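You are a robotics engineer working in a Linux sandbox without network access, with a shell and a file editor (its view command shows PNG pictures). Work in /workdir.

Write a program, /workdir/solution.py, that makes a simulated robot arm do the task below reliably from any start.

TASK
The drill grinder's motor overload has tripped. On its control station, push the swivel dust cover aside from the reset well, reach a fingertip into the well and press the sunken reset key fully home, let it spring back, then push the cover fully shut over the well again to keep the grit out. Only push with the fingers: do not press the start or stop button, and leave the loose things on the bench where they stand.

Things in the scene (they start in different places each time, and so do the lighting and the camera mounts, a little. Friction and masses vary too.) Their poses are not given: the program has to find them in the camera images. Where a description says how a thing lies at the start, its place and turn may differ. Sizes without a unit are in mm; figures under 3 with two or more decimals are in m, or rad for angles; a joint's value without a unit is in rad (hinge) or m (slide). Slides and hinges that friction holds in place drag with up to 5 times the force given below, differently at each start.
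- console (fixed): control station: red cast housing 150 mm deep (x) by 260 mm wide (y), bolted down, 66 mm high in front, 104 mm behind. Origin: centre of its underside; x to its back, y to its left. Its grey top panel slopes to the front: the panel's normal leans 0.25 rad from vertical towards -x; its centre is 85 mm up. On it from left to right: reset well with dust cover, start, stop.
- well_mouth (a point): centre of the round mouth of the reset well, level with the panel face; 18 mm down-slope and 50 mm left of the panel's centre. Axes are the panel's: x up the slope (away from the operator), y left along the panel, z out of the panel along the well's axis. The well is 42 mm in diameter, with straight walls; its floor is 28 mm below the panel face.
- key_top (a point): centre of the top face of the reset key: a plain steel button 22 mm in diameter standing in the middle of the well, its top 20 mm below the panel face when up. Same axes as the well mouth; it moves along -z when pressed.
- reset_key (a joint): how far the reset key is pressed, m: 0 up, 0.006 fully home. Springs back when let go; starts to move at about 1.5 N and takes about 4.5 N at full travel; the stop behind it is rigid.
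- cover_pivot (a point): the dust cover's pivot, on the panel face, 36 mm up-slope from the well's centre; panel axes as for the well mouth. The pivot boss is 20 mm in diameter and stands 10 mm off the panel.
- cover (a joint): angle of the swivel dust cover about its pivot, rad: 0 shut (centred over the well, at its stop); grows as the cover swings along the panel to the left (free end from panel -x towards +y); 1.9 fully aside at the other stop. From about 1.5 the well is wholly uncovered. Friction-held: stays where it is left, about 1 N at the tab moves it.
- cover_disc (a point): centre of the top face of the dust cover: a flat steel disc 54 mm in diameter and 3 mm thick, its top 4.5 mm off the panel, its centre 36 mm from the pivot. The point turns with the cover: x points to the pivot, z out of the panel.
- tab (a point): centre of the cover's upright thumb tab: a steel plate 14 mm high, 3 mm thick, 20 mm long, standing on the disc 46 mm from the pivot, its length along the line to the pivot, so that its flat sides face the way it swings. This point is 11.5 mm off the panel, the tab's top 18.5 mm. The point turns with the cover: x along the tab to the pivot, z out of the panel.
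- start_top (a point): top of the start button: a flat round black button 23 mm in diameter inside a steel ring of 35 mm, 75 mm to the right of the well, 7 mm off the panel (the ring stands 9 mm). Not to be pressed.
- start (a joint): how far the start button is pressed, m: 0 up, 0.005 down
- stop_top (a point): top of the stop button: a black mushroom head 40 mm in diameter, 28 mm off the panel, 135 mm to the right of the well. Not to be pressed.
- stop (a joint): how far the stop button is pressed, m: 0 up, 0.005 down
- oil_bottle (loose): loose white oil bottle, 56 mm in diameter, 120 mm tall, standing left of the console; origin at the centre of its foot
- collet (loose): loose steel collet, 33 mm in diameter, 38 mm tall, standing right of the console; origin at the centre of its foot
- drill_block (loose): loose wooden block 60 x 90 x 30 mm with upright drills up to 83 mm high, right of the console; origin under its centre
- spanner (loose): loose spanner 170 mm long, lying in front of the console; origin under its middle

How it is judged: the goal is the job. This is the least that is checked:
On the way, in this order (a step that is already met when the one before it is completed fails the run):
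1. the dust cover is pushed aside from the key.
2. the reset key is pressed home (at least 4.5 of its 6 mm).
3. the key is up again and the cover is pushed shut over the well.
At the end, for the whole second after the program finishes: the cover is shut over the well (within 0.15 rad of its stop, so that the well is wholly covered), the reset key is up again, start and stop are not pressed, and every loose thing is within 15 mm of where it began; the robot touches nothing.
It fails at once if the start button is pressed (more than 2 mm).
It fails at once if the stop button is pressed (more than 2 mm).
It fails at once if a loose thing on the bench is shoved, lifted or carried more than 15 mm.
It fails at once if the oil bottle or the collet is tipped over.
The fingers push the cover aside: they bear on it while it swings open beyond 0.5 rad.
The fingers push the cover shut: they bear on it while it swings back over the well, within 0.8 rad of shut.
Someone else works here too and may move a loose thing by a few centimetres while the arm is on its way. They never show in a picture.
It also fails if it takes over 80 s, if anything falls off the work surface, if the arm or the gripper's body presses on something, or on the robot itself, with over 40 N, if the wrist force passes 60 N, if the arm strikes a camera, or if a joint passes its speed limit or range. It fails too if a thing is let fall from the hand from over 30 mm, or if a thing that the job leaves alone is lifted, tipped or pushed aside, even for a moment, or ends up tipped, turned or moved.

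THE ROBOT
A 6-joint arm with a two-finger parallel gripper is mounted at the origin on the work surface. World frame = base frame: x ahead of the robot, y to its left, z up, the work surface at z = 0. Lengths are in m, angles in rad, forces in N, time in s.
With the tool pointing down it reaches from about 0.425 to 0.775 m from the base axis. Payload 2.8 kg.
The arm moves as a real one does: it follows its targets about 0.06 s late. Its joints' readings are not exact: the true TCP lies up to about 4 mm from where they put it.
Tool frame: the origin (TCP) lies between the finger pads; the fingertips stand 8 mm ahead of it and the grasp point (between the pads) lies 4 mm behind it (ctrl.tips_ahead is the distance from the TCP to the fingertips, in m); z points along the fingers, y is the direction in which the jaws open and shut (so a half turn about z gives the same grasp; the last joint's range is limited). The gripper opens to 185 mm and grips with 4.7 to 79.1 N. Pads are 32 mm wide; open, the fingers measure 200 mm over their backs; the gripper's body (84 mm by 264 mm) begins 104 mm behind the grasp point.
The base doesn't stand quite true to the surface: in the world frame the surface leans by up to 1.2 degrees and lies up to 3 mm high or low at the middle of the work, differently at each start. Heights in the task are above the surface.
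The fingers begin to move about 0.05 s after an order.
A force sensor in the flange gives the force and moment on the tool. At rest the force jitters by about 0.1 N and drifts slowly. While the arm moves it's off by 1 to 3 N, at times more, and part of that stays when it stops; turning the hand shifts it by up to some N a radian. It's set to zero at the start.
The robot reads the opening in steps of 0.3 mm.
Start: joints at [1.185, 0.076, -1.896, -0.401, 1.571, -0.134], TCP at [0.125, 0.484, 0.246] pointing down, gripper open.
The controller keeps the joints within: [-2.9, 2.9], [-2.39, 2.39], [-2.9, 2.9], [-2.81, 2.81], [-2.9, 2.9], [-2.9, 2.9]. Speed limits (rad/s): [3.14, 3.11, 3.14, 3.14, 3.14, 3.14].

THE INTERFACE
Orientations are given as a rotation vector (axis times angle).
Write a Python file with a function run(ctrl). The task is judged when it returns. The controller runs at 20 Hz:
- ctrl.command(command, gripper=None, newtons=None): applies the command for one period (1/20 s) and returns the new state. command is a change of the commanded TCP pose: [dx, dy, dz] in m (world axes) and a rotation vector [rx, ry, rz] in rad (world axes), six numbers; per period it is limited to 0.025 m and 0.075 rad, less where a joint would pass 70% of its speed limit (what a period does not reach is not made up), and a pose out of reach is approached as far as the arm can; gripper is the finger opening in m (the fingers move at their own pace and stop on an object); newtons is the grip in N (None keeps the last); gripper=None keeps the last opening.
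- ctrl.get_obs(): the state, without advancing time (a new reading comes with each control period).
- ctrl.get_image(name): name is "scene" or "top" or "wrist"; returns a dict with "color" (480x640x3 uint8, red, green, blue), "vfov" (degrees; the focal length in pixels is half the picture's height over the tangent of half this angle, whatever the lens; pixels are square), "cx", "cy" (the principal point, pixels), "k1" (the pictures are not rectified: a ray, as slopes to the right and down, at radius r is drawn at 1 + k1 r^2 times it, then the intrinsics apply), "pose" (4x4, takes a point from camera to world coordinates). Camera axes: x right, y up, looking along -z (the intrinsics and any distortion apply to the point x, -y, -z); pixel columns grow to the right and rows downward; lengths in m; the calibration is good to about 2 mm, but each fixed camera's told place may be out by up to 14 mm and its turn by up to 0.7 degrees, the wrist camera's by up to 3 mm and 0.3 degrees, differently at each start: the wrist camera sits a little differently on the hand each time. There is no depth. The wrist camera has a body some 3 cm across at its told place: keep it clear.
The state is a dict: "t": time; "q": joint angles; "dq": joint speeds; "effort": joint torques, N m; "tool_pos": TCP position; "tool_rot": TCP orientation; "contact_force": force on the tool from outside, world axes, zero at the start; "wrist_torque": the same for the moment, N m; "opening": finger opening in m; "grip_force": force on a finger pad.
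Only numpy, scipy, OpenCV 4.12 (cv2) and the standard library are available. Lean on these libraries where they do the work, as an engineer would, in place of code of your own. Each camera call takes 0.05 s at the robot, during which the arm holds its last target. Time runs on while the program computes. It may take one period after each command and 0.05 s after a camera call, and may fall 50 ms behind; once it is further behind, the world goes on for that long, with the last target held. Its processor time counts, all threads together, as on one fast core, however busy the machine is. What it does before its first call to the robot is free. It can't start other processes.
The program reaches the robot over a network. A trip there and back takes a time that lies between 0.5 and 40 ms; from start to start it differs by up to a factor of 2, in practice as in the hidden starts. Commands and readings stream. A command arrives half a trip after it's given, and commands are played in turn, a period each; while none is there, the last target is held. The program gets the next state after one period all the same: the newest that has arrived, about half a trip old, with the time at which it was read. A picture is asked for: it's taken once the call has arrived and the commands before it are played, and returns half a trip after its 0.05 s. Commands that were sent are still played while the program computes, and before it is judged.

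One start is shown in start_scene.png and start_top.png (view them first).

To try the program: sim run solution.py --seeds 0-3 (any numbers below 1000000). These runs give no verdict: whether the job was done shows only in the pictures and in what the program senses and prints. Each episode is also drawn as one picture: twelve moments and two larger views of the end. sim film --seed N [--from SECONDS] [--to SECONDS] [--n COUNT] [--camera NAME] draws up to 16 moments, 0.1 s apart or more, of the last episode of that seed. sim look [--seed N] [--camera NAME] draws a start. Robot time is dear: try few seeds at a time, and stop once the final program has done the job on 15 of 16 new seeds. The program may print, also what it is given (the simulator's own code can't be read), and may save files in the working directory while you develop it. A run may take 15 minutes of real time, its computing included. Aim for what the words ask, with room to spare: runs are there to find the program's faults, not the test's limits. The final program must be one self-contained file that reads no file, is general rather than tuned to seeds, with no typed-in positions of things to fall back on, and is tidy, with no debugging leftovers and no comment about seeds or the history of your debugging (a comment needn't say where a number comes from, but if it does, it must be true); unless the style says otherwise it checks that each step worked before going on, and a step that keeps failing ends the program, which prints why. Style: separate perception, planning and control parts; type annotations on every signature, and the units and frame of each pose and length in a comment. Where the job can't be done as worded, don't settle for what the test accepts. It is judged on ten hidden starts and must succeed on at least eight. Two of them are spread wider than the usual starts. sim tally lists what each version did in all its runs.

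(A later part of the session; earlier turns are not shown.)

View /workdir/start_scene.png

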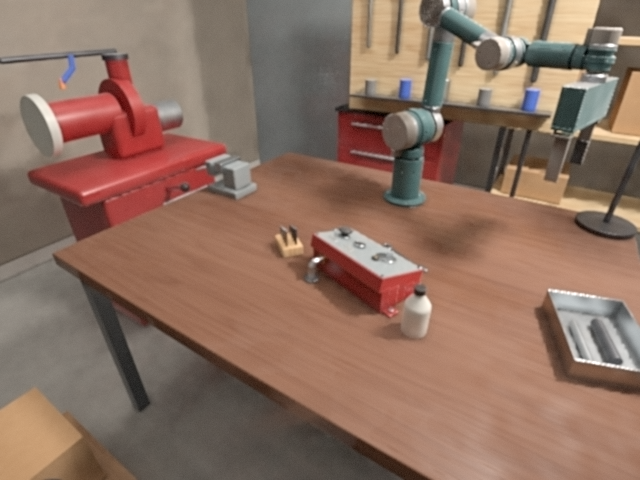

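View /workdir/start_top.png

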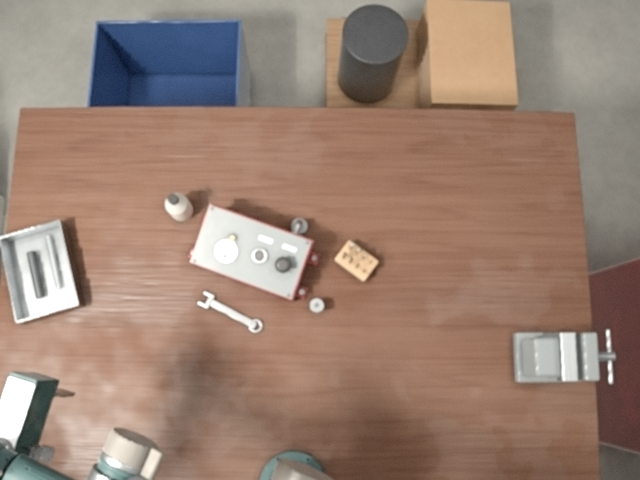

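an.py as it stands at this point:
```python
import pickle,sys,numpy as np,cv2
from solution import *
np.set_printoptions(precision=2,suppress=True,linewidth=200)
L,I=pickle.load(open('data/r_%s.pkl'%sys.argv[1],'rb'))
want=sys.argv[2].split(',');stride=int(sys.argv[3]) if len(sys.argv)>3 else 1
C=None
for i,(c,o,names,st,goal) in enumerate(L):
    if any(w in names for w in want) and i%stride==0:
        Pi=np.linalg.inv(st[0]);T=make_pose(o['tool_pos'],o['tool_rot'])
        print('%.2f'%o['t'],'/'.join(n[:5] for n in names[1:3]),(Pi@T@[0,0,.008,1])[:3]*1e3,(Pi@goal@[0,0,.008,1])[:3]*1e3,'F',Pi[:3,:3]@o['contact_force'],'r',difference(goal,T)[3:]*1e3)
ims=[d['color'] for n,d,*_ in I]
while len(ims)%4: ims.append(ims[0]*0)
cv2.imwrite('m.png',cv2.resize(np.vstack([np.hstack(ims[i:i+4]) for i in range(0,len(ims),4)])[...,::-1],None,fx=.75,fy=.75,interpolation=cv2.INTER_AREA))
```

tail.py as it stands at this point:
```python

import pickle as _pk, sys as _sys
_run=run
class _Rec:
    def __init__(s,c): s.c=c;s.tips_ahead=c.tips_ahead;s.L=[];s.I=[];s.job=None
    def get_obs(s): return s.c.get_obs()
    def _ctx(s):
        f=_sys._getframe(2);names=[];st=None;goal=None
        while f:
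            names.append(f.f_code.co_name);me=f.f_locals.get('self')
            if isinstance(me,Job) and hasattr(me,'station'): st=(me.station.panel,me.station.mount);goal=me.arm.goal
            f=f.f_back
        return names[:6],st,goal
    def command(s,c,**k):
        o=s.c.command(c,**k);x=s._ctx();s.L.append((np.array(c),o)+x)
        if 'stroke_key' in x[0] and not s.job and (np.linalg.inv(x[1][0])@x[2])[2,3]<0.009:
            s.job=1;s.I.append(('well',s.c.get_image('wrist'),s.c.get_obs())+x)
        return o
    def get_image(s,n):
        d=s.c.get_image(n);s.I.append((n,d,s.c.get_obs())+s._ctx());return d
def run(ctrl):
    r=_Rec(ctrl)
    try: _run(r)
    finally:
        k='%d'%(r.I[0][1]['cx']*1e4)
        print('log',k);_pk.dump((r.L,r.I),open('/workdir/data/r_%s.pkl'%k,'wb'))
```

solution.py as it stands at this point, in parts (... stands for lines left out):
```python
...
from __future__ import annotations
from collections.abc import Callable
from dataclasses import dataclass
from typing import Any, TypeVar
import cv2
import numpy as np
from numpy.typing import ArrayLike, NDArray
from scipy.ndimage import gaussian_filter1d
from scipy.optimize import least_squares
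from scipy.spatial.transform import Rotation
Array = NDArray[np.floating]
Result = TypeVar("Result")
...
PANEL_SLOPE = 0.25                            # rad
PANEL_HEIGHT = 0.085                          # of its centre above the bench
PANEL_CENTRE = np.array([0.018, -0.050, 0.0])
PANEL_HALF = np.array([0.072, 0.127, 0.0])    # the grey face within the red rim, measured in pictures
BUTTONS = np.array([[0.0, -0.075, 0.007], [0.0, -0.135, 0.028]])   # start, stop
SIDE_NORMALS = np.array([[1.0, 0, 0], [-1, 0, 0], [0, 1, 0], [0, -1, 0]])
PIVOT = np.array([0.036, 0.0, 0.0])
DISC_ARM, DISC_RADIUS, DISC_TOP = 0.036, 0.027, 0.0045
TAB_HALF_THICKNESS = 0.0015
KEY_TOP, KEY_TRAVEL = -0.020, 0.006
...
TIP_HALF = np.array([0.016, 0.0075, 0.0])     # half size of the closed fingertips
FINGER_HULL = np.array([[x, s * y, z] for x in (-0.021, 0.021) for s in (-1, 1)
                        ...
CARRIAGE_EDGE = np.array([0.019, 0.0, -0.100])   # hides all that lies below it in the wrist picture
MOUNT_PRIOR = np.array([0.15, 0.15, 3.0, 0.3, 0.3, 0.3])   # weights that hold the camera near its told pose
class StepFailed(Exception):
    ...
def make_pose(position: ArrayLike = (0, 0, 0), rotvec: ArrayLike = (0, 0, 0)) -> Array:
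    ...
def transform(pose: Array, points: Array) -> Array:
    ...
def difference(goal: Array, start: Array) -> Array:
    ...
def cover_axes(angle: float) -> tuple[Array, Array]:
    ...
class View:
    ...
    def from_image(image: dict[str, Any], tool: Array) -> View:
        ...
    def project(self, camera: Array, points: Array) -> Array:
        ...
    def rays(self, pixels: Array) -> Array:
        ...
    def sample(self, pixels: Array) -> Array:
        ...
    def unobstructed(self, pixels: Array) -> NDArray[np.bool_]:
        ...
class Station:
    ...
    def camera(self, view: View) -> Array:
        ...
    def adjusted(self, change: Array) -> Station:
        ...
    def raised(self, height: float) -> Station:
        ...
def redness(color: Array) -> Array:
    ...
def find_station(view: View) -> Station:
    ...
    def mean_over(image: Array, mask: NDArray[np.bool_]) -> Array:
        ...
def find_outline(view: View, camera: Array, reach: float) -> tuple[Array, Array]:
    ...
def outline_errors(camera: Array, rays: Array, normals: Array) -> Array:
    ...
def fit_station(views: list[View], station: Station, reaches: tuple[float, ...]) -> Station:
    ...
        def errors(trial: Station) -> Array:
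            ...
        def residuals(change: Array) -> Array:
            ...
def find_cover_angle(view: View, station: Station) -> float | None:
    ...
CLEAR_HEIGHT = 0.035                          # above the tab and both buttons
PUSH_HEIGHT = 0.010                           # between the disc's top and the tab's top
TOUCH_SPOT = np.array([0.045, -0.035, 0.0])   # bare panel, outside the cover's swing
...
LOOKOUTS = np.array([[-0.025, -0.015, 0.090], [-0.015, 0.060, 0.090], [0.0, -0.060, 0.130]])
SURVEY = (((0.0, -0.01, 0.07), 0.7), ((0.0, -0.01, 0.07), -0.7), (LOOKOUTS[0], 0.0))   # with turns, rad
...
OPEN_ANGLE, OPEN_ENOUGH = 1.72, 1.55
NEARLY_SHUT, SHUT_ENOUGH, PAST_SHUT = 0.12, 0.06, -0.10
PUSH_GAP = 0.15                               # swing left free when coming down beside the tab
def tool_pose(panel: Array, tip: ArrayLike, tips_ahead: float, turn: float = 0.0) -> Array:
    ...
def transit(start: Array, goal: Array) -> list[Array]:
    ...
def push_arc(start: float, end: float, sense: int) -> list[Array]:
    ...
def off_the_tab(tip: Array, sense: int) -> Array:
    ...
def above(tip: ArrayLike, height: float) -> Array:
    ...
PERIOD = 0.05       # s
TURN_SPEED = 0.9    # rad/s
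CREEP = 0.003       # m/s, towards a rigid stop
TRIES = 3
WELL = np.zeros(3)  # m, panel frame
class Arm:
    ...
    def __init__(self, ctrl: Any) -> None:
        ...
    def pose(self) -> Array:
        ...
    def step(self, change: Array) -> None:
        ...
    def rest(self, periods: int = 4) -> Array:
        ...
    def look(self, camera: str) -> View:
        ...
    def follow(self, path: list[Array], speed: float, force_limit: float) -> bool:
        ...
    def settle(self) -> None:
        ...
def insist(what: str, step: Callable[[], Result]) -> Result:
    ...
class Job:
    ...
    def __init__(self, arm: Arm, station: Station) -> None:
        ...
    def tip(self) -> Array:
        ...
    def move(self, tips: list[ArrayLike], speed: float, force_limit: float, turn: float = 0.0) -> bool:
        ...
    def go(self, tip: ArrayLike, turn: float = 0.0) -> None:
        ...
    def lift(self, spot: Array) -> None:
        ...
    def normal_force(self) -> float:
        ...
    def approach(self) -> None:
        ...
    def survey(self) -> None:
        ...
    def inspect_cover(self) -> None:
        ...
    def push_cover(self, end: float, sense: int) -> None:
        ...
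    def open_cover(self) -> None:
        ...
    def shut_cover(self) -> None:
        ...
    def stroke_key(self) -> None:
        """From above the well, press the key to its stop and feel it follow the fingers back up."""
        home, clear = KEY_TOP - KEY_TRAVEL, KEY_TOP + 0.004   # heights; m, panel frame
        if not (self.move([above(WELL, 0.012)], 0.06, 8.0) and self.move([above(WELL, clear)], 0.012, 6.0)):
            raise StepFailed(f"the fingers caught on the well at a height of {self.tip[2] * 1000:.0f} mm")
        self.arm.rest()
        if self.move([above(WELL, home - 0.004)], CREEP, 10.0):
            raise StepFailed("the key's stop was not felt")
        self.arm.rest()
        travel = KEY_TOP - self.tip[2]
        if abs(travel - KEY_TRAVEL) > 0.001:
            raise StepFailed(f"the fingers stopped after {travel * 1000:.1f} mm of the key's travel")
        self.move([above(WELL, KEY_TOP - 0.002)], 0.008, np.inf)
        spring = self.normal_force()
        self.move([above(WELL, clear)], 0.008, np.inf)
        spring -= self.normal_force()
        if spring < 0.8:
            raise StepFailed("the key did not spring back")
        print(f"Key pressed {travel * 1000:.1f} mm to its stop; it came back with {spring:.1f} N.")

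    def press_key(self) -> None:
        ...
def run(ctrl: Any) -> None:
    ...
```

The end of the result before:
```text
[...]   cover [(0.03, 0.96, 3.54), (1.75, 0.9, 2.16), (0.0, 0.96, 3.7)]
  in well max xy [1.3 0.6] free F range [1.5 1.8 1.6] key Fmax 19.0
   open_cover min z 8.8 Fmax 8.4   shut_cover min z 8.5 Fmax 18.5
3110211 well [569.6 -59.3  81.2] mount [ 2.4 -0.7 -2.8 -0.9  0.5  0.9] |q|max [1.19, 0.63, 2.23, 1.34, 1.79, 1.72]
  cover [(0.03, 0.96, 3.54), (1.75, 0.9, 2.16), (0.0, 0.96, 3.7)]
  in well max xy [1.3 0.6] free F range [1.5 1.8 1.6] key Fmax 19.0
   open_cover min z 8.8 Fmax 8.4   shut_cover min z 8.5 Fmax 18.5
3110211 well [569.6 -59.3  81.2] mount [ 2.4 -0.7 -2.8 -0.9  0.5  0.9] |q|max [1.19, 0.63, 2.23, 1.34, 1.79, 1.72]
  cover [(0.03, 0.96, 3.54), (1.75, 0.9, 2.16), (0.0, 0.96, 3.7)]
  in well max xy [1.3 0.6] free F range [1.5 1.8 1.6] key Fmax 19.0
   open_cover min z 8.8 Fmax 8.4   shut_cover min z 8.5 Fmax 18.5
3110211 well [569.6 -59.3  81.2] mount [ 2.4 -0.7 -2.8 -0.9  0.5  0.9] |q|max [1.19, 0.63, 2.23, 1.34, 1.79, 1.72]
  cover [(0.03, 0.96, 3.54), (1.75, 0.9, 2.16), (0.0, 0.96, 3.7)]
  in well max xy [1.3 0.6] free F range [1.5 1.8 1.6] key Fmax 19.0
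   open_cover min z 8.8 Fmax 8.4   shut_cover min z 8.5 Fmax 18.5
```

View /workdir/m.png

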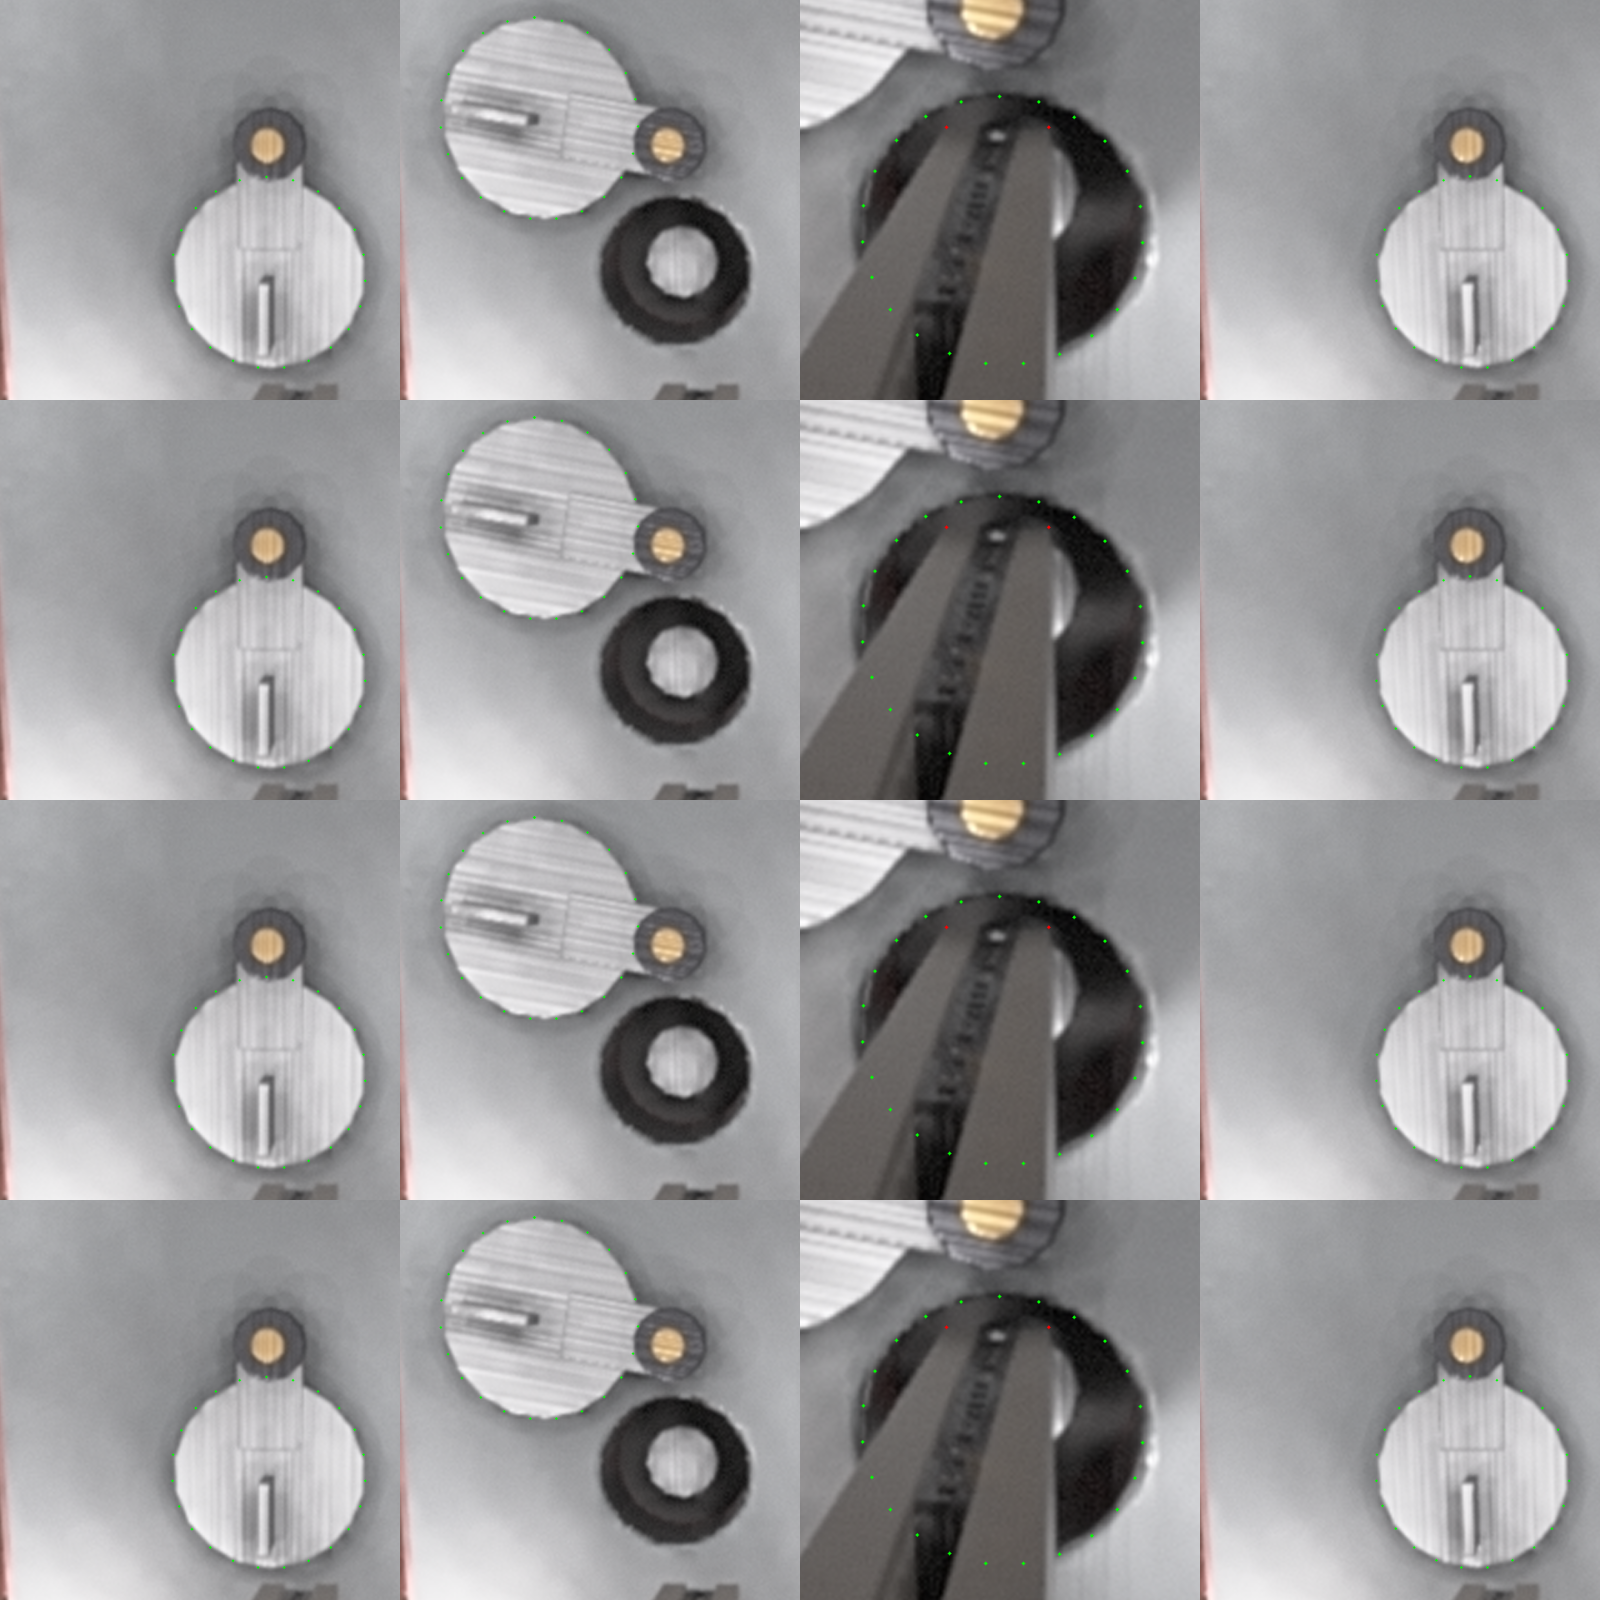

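```bash
cd /workdir; sed -i "s/k='%d'%(r.I\[0\]\[1\]\['cx'\]\*1e4)/k='%d'%(r.I[0][1]['pose'][2,3]*1e7)/" tail.py; python3 an.py 3110211 stroke_key 1 | tail -100 | cut -c1-125
```

View /workdir/pics/film_5_44.png

```text
31.48 follo/move [  0.41   0.5  -18.97] [  0.    -0.   -19.57] F [-1.95  0.74  0.26] r [-1.25  1.11  0.16]
31.52 follo/move [  0.41   0.51 -19.12] [ -0.    -0.   -19.72] F [-2.5   0.56  0.13] r [-1.25  1.11  0.1 ]
31.57 follo/move [  0.41   0.52 -19.27] [ -0.    -0.   -19.87] F [-2.42  0.74  0.16] r [-1.25  1.11  0.04]
31.62 follo/move [  0.4    0.52 -19.43] [ -0.    -0.   -20.02] F [-2.39  0.77 -0.09] r [-1.25  1.1  -0.01]
31.68 follo/move [  0.4    0.53 -19.58] [ -0.    -0.   -20.17] F [-2.33  0.8  -0.21] r [-1.26  1.11 -0.07]
31.73 follo/move [  0.39   0.54 -19.74] [ -0.    -0.   -20.32] F [-2.72  0.55 -0.04] r [-1.26  1.1  -0.13]
31.77 follo/move [  0.39   0.55 -19.89] [ -0.    -0.   -20.47] F [-2.36  0.4  -0.41] r [-1.35  1.02  0.25]
31.82 follo/move [  0.38   0.56 -20.04] [ -0.    -0.   -20.62] F [-2.34  0.72 -0.03] r [-1.36  1.01  0.23]
31.88 follo/move [  0.4    0.54 -20.16] [ -0.    -0.   -20.77] F [-3.17  1.72  1.04] r [-1.32  1.11  0.17]
31.93 follo/move [  0.4    0.54 -20.29] [  0.    -0.   -20.91] F [-3.42  1.62  1.18] r [-1.32  1.13  0.12]
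31.98 follo/move [  0.4    0.54 -20.43] [ -0.    -0.   -21.06] F [-2.97  1.27  1.47] r [-1.3   1.16  0.07]
32.02 follo/move [  0.4    0.55 -20.58] [ -0.    -0.   -21.21] F [-3.21  1.2   1.41] r [-1.3   1.17  0.02]
32.08 follo/move [  0.4    0.55 -20.72] [ -0.    -0.   -21.36] F [-2.98  1.28  1.69] r [-1.28  1.19 -0.04]
32.12 follo/move [  0.4    0.55 -20.87] [ -0.    -0.   -21.51] F [-2.73  1.42  1.81] r [-1.28  1.22 -0.09]
32.17 follo/move [  0.41   0.55 -21.02] [ -0.    -0.   -21.66] F [-2.7   1.7   1.69] r [-1.34  1.19  0.2 ]
32.23 follo/move [  0.39   0.55 -21.17] [ -0.    -0.   -21.81] F [-2.41  1.58  2.18] r [-1.32  1.16  0.25]
32.27 follo/move [  0.4    0.55 -21.31] [ -0.    -0.   -21.96] F [-2.37  1.2   2.32] r [-1.22  1.19  0.16]
32.33 follo/move [  0.39   0.55 -21.46] [ -0.    -0.   -22.11] F [-2.04  1.53  2.77] r [-1.15  1.2   0.08]
32.38 follo/move [  0.4    0.55 -21.61] [ -0.    -0.   -22.26] F [-2.    1.43  2.63] r [-1.15  1.22  0.03]
32.42 follo/move [  0.4    0.55 -21.76] [ -0.   -0.  -22.4] F [-2.    1.36  2.88] r [-1.15  1.24 -0.02]
32.48 follo/move [  0.39   0.56 -21.91] [ -0.    -0.   -22.55] F [-1.68  1.28  2.83] r [-1.15  1.24 -0.08]
32.52 follo/move [  0.39   0.55 -22.05] [ -0.   -0.  -22.7] F [-1.54  1.01  3.21] r [-1.14  1.28 -0.13]
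32.58 follo/move [  0.39   0.56 -22.2 ] [ -0.    -0.   -22.85] F [-1.39  0.36  2.7 ] r [-1.2   1.24  0.17]
32.62 follo/move [  0.4    0.55 -22.35] [ -0.  -0. -23.] F [-1.97  1.31  3.1 ] r [-1.22  1.22  0.21]
32.67 follo/move [  0.41   0.54 -22.53] [ -0.    -0.   -23.15] F [-2.28  2.33  2.72] r [-1.27  1.07  0.15]
32.73 follo/move [  0.42   0.54 -22.72] [  0.   -0.  -23.3] F [-2.84  1.86  3.  ] r [-1.3   0.98  0.06]
32.77 follo/move [  0.42   0.54 -22.88] [ -0.    -0.   -23.45] F [-2.87  2.43  2.87] r [-1.29  0.96  0.01]
32.83 follo/move [  0.42   0.54 -23.04] [  0.   -0.  -23.6] F [-3.    2.55  2.94] r [-1.29  0.96 -0.05]
32.88 follo/move [  0.42   0.53 -23.19] [ -0.    -0.   -23.74] F [-3.43  3.01  3.17] r [-1.3   0.98 -0.11]
32.92 follo/move [  0.42   0.53 -23.34] [ -0.    -0.   -23.89] F [-3.85  3.17  3.12] r [-1.29  0.98 -0.16]
32.98 follo/move [  0.43   0.53 -23.48] [ -0.    -0.   -24.04] F [-3.81  2.99  3.21] r [-1.32  0.97 -0.07]
33.02 follo/move [  0.43   0.53 -23.63] [ -0.    -0.   -24.19] F [-4.09  3.36  3.17] r [-1.37  0.92  0.19]
33.08 follo/move [  0.43   0.53 -23.79] [ -0.    -0.   -24.34] F [-4.07  3.91  3.14] r [-1.36  0.93  0.13]
33.12 follo/move [  0.47   0.45 -23.87] [ -0.    -0.   -24.49] F [-4.05  3.62  3.4 ] r [-1.19  1.14  0.08]
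33.17 follo/move [  0.51   0.36 -23.96] [ -0.    -0.   -24.64] F [-4.03  3.39  3.55] r [-1.01  1.33  0.04]
33.23 follo/move [  0.53   0.32 -24.07] [ -0.    -0.   -24.79] F [-4.44  3.63  3.72] r [-0.92  1.43 -0.02]
33.27 follo/move [  0.55   0.3  -24.21] [ -0.    -0.   -24.94] F [-4.4   3.86  3.86] r [-0.91  1.49 -0.05]
33.33 follo/move [  0.55   0.28 -24.35] [ -0.    -0.   -25.09] F [-4.07  3.94  3.85] r [-0.9   1.54 -0.1 ]
33.38 follo/move [  0.56   0.28 -24.48] [ -0.    -0.   -25.23] F [-4.4   4.14  4.24] r [-0.91  1.55 -0.01]
33.42 follo/move [  0.56   0.28 -24.63] [ -0.    -0.   -25.38] F [-4.38  3.85  4.45] r [-0.97  1.51  0.24]
33.48 follo/move [  0.56   0.28 -24.78] [ -0.    -0.   -25.53] F [-4.18  3.92  4.37] r [-0.96  1.53  0.2 ]
33.52 follo/move [  0.56   0.28 -24.93] [ -0.    -0.   -25.68] F [-4.38  4.3   4.29] r [-0.96  1.54  0.14]
33.58 follo/move [  0.57   0.27 -25.08] [ -0.    -0.   -25.83] F [-4.23  4.62  4.24] r [-0.96  1.57  0.08]
33.62 follo/move [  0.57   0.27 -25.22] [  0.    -0.   -25.98] F [-4.44  4.55  4.13] r [-0.95  1.59  0.03]
33.67 follo/move [  0.57   0.28 -25.37] [ -0.    -0.   -26.13] F [-4.45  4.61  4.04] r [-0.95  1.58 -0.02]
33.73 follo/move [  0.57   0.27 -25.52] [ -0.    -0.   -26.28] F [-4.74  4.61  4.08] r [-0.94  1.6  -0.09]
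33.77 follo/move [  0.58   0.28 -25.67] [ -0.    -0.   -26.43] F [-4.57  4.35  4.43] r [-0.97  1.59  0.  ]
33.83 follo/move [  0.58   0.27 -25.82] [ -0.    -0.   -26.57] F [-4.45  4.75  4.25] r [-1.02  1.56  0.26]
33.88 follo/move [  0.57   0.28 -25.97] [ -0.    -0.   -26.72] F [-4.26  4.87  4.5 ] r [-1.01  1.56  0.21]
33.92 follo/move [  0.58   0.27 -26.12] [ -0.    -0.   -26.87] F [-4.46  4.85  4.74] r [-1.01  1.58  0.15]
33.98 follo/move [  0.59   0.25 -26.21] [ -0.    -0.   -27.02] F [-6.69  7.83  9.38] r [-0.96  1.71  0.12]
34.02 rest/strok [  0.61   0.24 -26.26] [ -0.    -0.   -27.17] F [-8.08  9.77 12.5 ] r [-0.92  1.82  0.09]
34.08 rest/strok [  0.61   0.24 -26.28] [ -0.    -0.   -27.17] F [-9.08 11.02 14.28] r [-0.9   1.88  0.08]
34.12 rest/strok [  0.62   0.23 -26.28] [ -0.    -0.   -27.17] F [-9.05 11.22 14.45] r [-0.89  1.89  0.08]
34.17 rest/strok [  0.61   0.23 -26.28] [ -0.    -0.   -27.17] F [-9.22 10.8  14.48] r [-0.89  1.88  0.07]
34.23 follo/move [  0.61   0.23 -26.28] [ -0.    -0.   -27.17] F [-9.32 11.07 14.11] r [-0.89  1.89  0.09]
34.27 follo/move [  0.61   0.23 -26.28] [ -0.    -0.   -26.77] F [-9.18 10.97 14.27] r [-0.89  1.88  0.08]
34.33 follo/move [  0.61   0.23 -26.28] [ -0.    -0.   -26.37] F [-9.48 11.25 14.4 ] r [-0.89  1.88  0.07]
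34.38 follo/move [  0.61   0.23 -26.28] [ -0.    -0.   -25.98] F [-9.15 11.1  14.38] r [-0.9   1.88  0.07]
34.42 follo/move [  0.61   0.23 -26.28] [ -0.    -0.   -25.58] F [-9.23 10.95 13.98] r [-0.89  1.89  0.07]
34.48 follo/move [  0.64   0.21 -26.22] [ -0.    -0.   -25.18] F [-7.84  8.77 10.96] r [-0.83  1.98  0.08]
34.52 follo/move [  0.74   0.08 -25.98] [ -0.    -0.   -24.78] F [-4.31  4.34  4.15] r [-0.53  2.42  0.09]
34.58 follo/move [  0.78   0.04 -25.69] [  0.    -0.   -24.39] F [-3.75  3.07  4.47] r [-0.36  2.52  0.14]
34.62 follo/move [  0.77   0.06 -25.3 ] [ -0.    -0.   -23.99] F [-3.45  0.28  4.22] r [-0.2   2.27  0.18]
34.67 follo/move [  0.77   0.08 -24.7 ] [ -0.    -0.   -23.59] F [-3.77 -0.05  3.7 ] r [0.13 2.06 0.26]
34.73 follo/move [  0.78   0.08 -24.  ] [ -0.    -0.   -23.19] F [-4.56 -0.69  3.53] r [0.52 1.86 0.34]
34.77 follo/move [  0.87   0.16 -23.31] [ -0.   -0.  -22.8] F [-5.02 -0.22  3.07] r [0.59 1.78 0.34]
34.83 follo/move [  0.99   0.24 -22.68] [ -0.   -0.  -22.4] F [-4.95  0.21  2.48] r [0.56 1.75 0.33]
34.88 rest/norma [  1.1    0.32 -22.1 ] [ -0.  -0. -22.] F [-4.84  0.43  1.76] r [0.54 1.75 0.32]
34.92 rest/norma [  1.21   0.36 -21.62] [ -0.  -0. -22.] F [-4.84  1.18  1.38] r [0.55 1.87 0.31]
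34.98 rest/norma [  1.26   0.36 -21.41] [ -0.  -0. -22.] F [-4.59  1.01  0.71] r [ 0.7   2.04 -0.33]
35.02 rest/norma [  1.26   0.37 -21.38] [ -0.  -0. -22.] F [-4.54  0.15  1.02] r [ 0.73  2.03 -0.5 ]
35.08 rest/norma [  1.25   0.37 -21.39] [ -0.  -0. -22.] F [-4.46  0.35  1.1 ] r [ 0.76  2.04 -0.7 ]
35.12 rest/norma [  1.25   0.37 -21.39] [ -0.  -0. -22.] F [-3.9  -0.19  1.08] r [ 0.78  2.04 -0.87]
35.17 rest/norma [  1.23   0.36 -21.39] [ -0.  -0. -22.] F [-3.05  0.36  0.76] r [ 0.67  2.05 -0.93]
35.23 rest/norma [  1.24   0.36 -21.39] [ -0.  -0. -22.] F [-3.2   0.46  1.17] r [ 0.22  2.12 -0.88]
35.27 follo/move [  1.24   0.36 -21.38] [ -0.  -0. -22.] F [-2.58  0.59  1.14] r [-0.22  2.19 -0.8 ]
35.33 follo/move [  1.22   0.36 -21.27] [  0.    -0.   -21.62] F [-2.25  0.87  0.63] r [-0.62  2.19 -0.71]
35.38 follo/move [  1.22   0.34 -20.92] [  0.    -0.   -21.25] F [-2.    1.01  0.75] r [-0.88  2.23 -0.68]
35.42 follo/move [  1.22   0.34 -20.48] [ -0.    -0.   -20.87] F [-2.41  2.    0.59] r [-1.05  2.22 -0.63]
35.48 follo/move [  1.2    0.31 -20.05] [ -0.   -0.  -20.5] F [-3.12  1.3  -0.38] r [-1.07  2.21 -0.59]
35.52 follo/move [  1.13   0.22 -19.64] [  0.    -0.   -20.12] F [-2.85  1.23 -0.89] r [-1.06  2.21 -0.41]
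35.58 follo/move [  1.08   0.13 -19.24] [ -0.    -0.   -19.75] F [-2.78  1.53 -0.67] r [-1.01  2.28 -0.27]
35.62 follo/move [  1.05   0.04 -18.83] [ -0.    -0.   -19.38] F [-2.59  1.06 -0.98] r [-0.96  2.36 -0.14]
35.67 follo/move [  1.02  -0.04 -18.42] [ -0.  -0. -19.] F [-2.86  1.51 -0.94] r [-0.91  2.43 -0.04]
35.73 follo/move [  1.02  -0.1  -18.01] [ -0.    -0.   -18.62] F [-2.54  1.15 -0.6 ] r [-0.86  2.52  0.02]
35.77 follo/move [  1.01  -0.15 -17.61] [ -0.    -0.   -18.25] F [-3.24  1.29 -0.67] r [-0.81  2.6   0.07]
35.83 follo/move [  1.02  -0.18 -17.2 ] [ -0.    -0.   -17.88] F [-2.51  1.22 -0.73] r [-0.78  2.67  0.08]
35.88 follo/move [  1.02  -0.21 -16.81] [ -0.   -0.  -17.5] F [-2.66  1.34 -0.93] r [-0.73  2.72  0.11]
35.92 follo/move [  1.03  -0.23 -16.42] [ -0.    -0.   -17.13] F [-3.07  0.96 -0.64] r [-0.71  2.76  0.11]
35.98 follo/move [  1.04  -0.25 -16.02] [ -0.    -0.   -16.75] F [-2.29  1.04 -0.73] r [-0.66  2.81  0.1 ]
36.02 follo/move [  1.05  -0.27 -15.64] [ -0.    -0.   -16.37] F [-2.76  1.11 -0.83] r [-0.63  2.84  0.1 ]
36.08 rest/norma [  1.06  -0.28 -15.25] [ -0.  -0. -16.] F [-2.78  0.55 -0.66] r [-0.6   2.87  0.11]
36.12 rest/norma [  1.11  -0.34 -14.89] [ -0.  -0. -16.] F [-2.75  0.62 -0.47] r [-0.51  3.12  0.12]
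36.17 rest/norma [  1.16  -0.38 -14.75] [ -0.  -0. -16.] F [-2.38  0.96 -0.55] r [-0.44  3.33  0.13]
36.23 rest/norma [  1.15  -0.36 -14.76] [ -0.  -0. -16.] F [-2.33  1.04 -0.54] r [-0.47  3.25  0.13]
36.27 rest/norma [  1.14  -0.36 -14.78] [ -0.  -0. -16.] F [-2.41  1.04 -0.66] r [-0.47  3.22  0.12]
36.33 rest/norma [  1.14  -0.36 -14.77] [ -0.  -0. -16.] F [-2.48  0.95 -0.53] r [-0.46  3.24  0.12]
36.38 rest/norma [  1.14  -0.37 -14.77] [ -0.  -0. -16.] F [-2.62  0.89 -0.49] r [-0.46  3.24  0.13]
36.42 rest/norma [  1.14  -0.36 -14.77] [ -0.  -0. -16.] F [-2.55  0.84 -0.39] r [-0.46  3.24  0.12]
```

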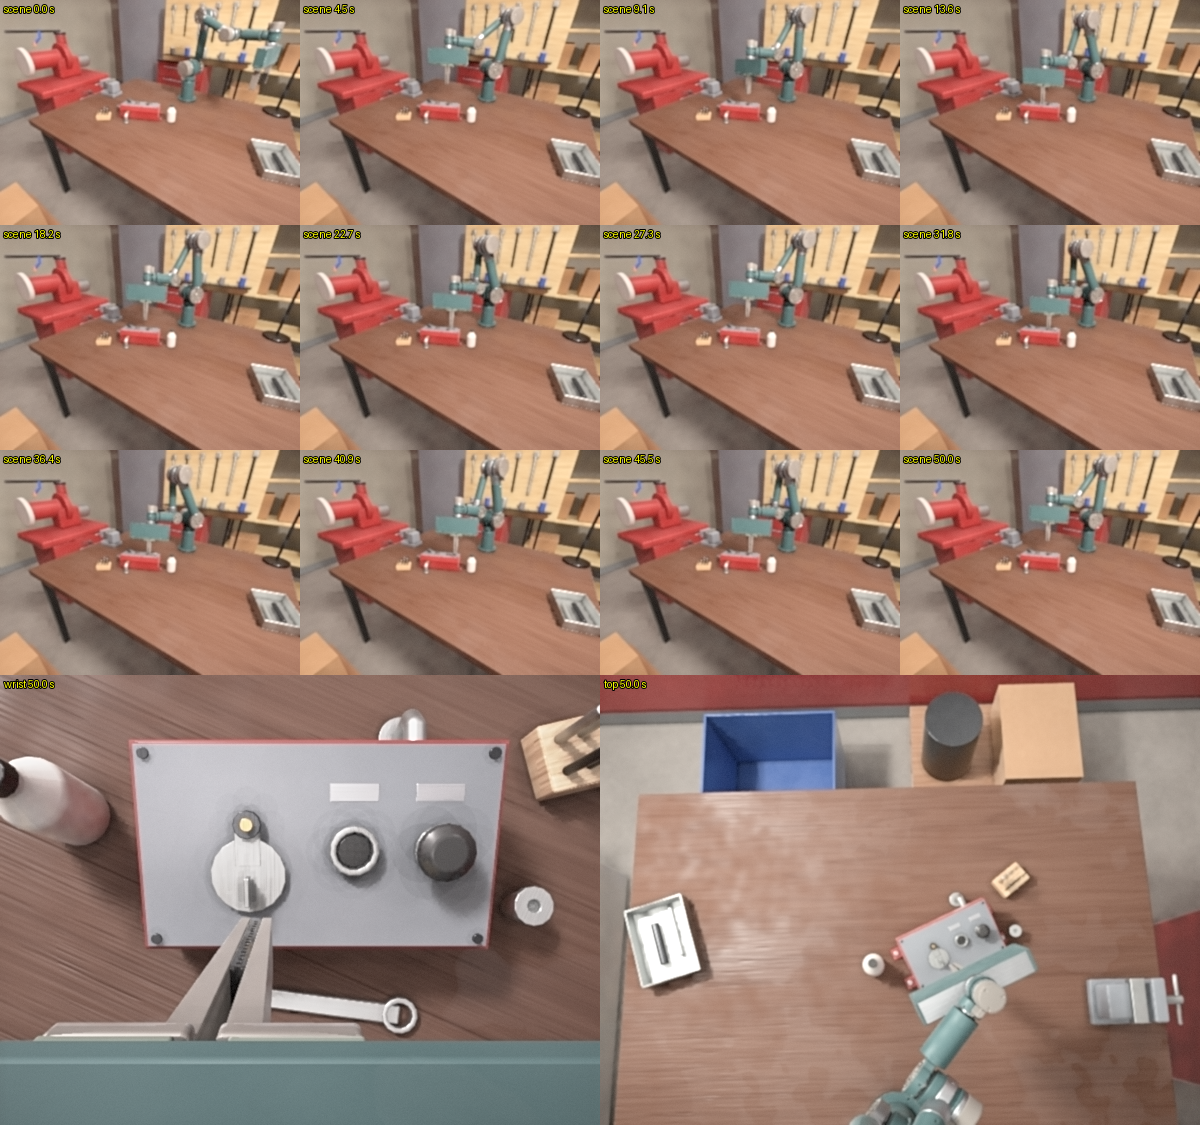

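```bash
cd /workdir; sed -i 's/above(WELL, KEY_TOP - 0.002)/above(WELL, KEY_TOP - KEY_TRAVEL \/ 2)/; s/CREEP, 10.0)/CREEP, 12.0)/' solution.py; cat solution.py tail.py > dev.py; for s in 12 33; do sim run dev.py --seeds $s; done | tee o.txt; python3 an2.py $(awk '/log/{print $2}' o.txt)
```

View /workdir/m.png

```text
seed 12: ran (48.98 s, 1.02 s of it while the program computed)
  peaks (forces smoothed over 0.04 s; joint_speed as a share of its limit): {'wrist_N': 21.4, 'joint_speed': 0.27}
  printed:
    Cover aside, at 1.74 rad.
    Key pressed 6.0 mm to its stop; it came back with 2.5 N.
    Cover shut, at 0.00 rad.
    log 14789780
seed 12 drawn, picture: /workdir/pics/film_9_12.png
1 run
seed 33: ran (49.38 s, 1.18 s of it while the program computed)
  peaks (forces smoothed over 0.04 s; joint_speed as a share of its limit): {'wrist_N': 17.39, 'joint_speed': 0.27}
  printed:
    Cover aside, at 1.74 rad.
    Key pressed 6.1 mm to its stop; it came back with 2.4 N.
    Cover shut, at 0.00 rad.
    log 14788400
seed 33 drawn, picture: /workdir/pics/film_10_33.png
1 run
14789780 well [384.9 248.5  77.4] mount [-0.2  0.1  1.2 -0.4  0.1  0.4] |q|max [1.18, 0.69, 2.72, 1.96, 1.57, 1.02]
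  cover [(0.1, 0.87, 2.92), (1.74, 0.9, 2.42), (0.0, 0.87, 3.0)]
  in well max xy [1.7 0.6] free F range [1.3 1.7 2. ] key Fmax 21.3
   open_cover min z 9.5 Fmax 4.7   shut_cover min z 9.7 Fmax 11.8
14788400 well [659.7  20.8  78.5] mount [-2.5 -0.3 -0.9 -0.1 -0.2  0.2] |q|max [1.19, 0.82, 1.95, 1.26, 1.57, 1.11]
  cover [(0.17, 0.79, 5.69), (1.74, 0.8, 2.39), (0.0, 0.67, 4.7)]
  in well max xy [1.5 0.7] free F range [1.5 1.4 1.5] key Fmax 17.7
   open_cover min z 8.1 Fmax 3.5   shut_cover min z 8.9 Fmax 10.2
```

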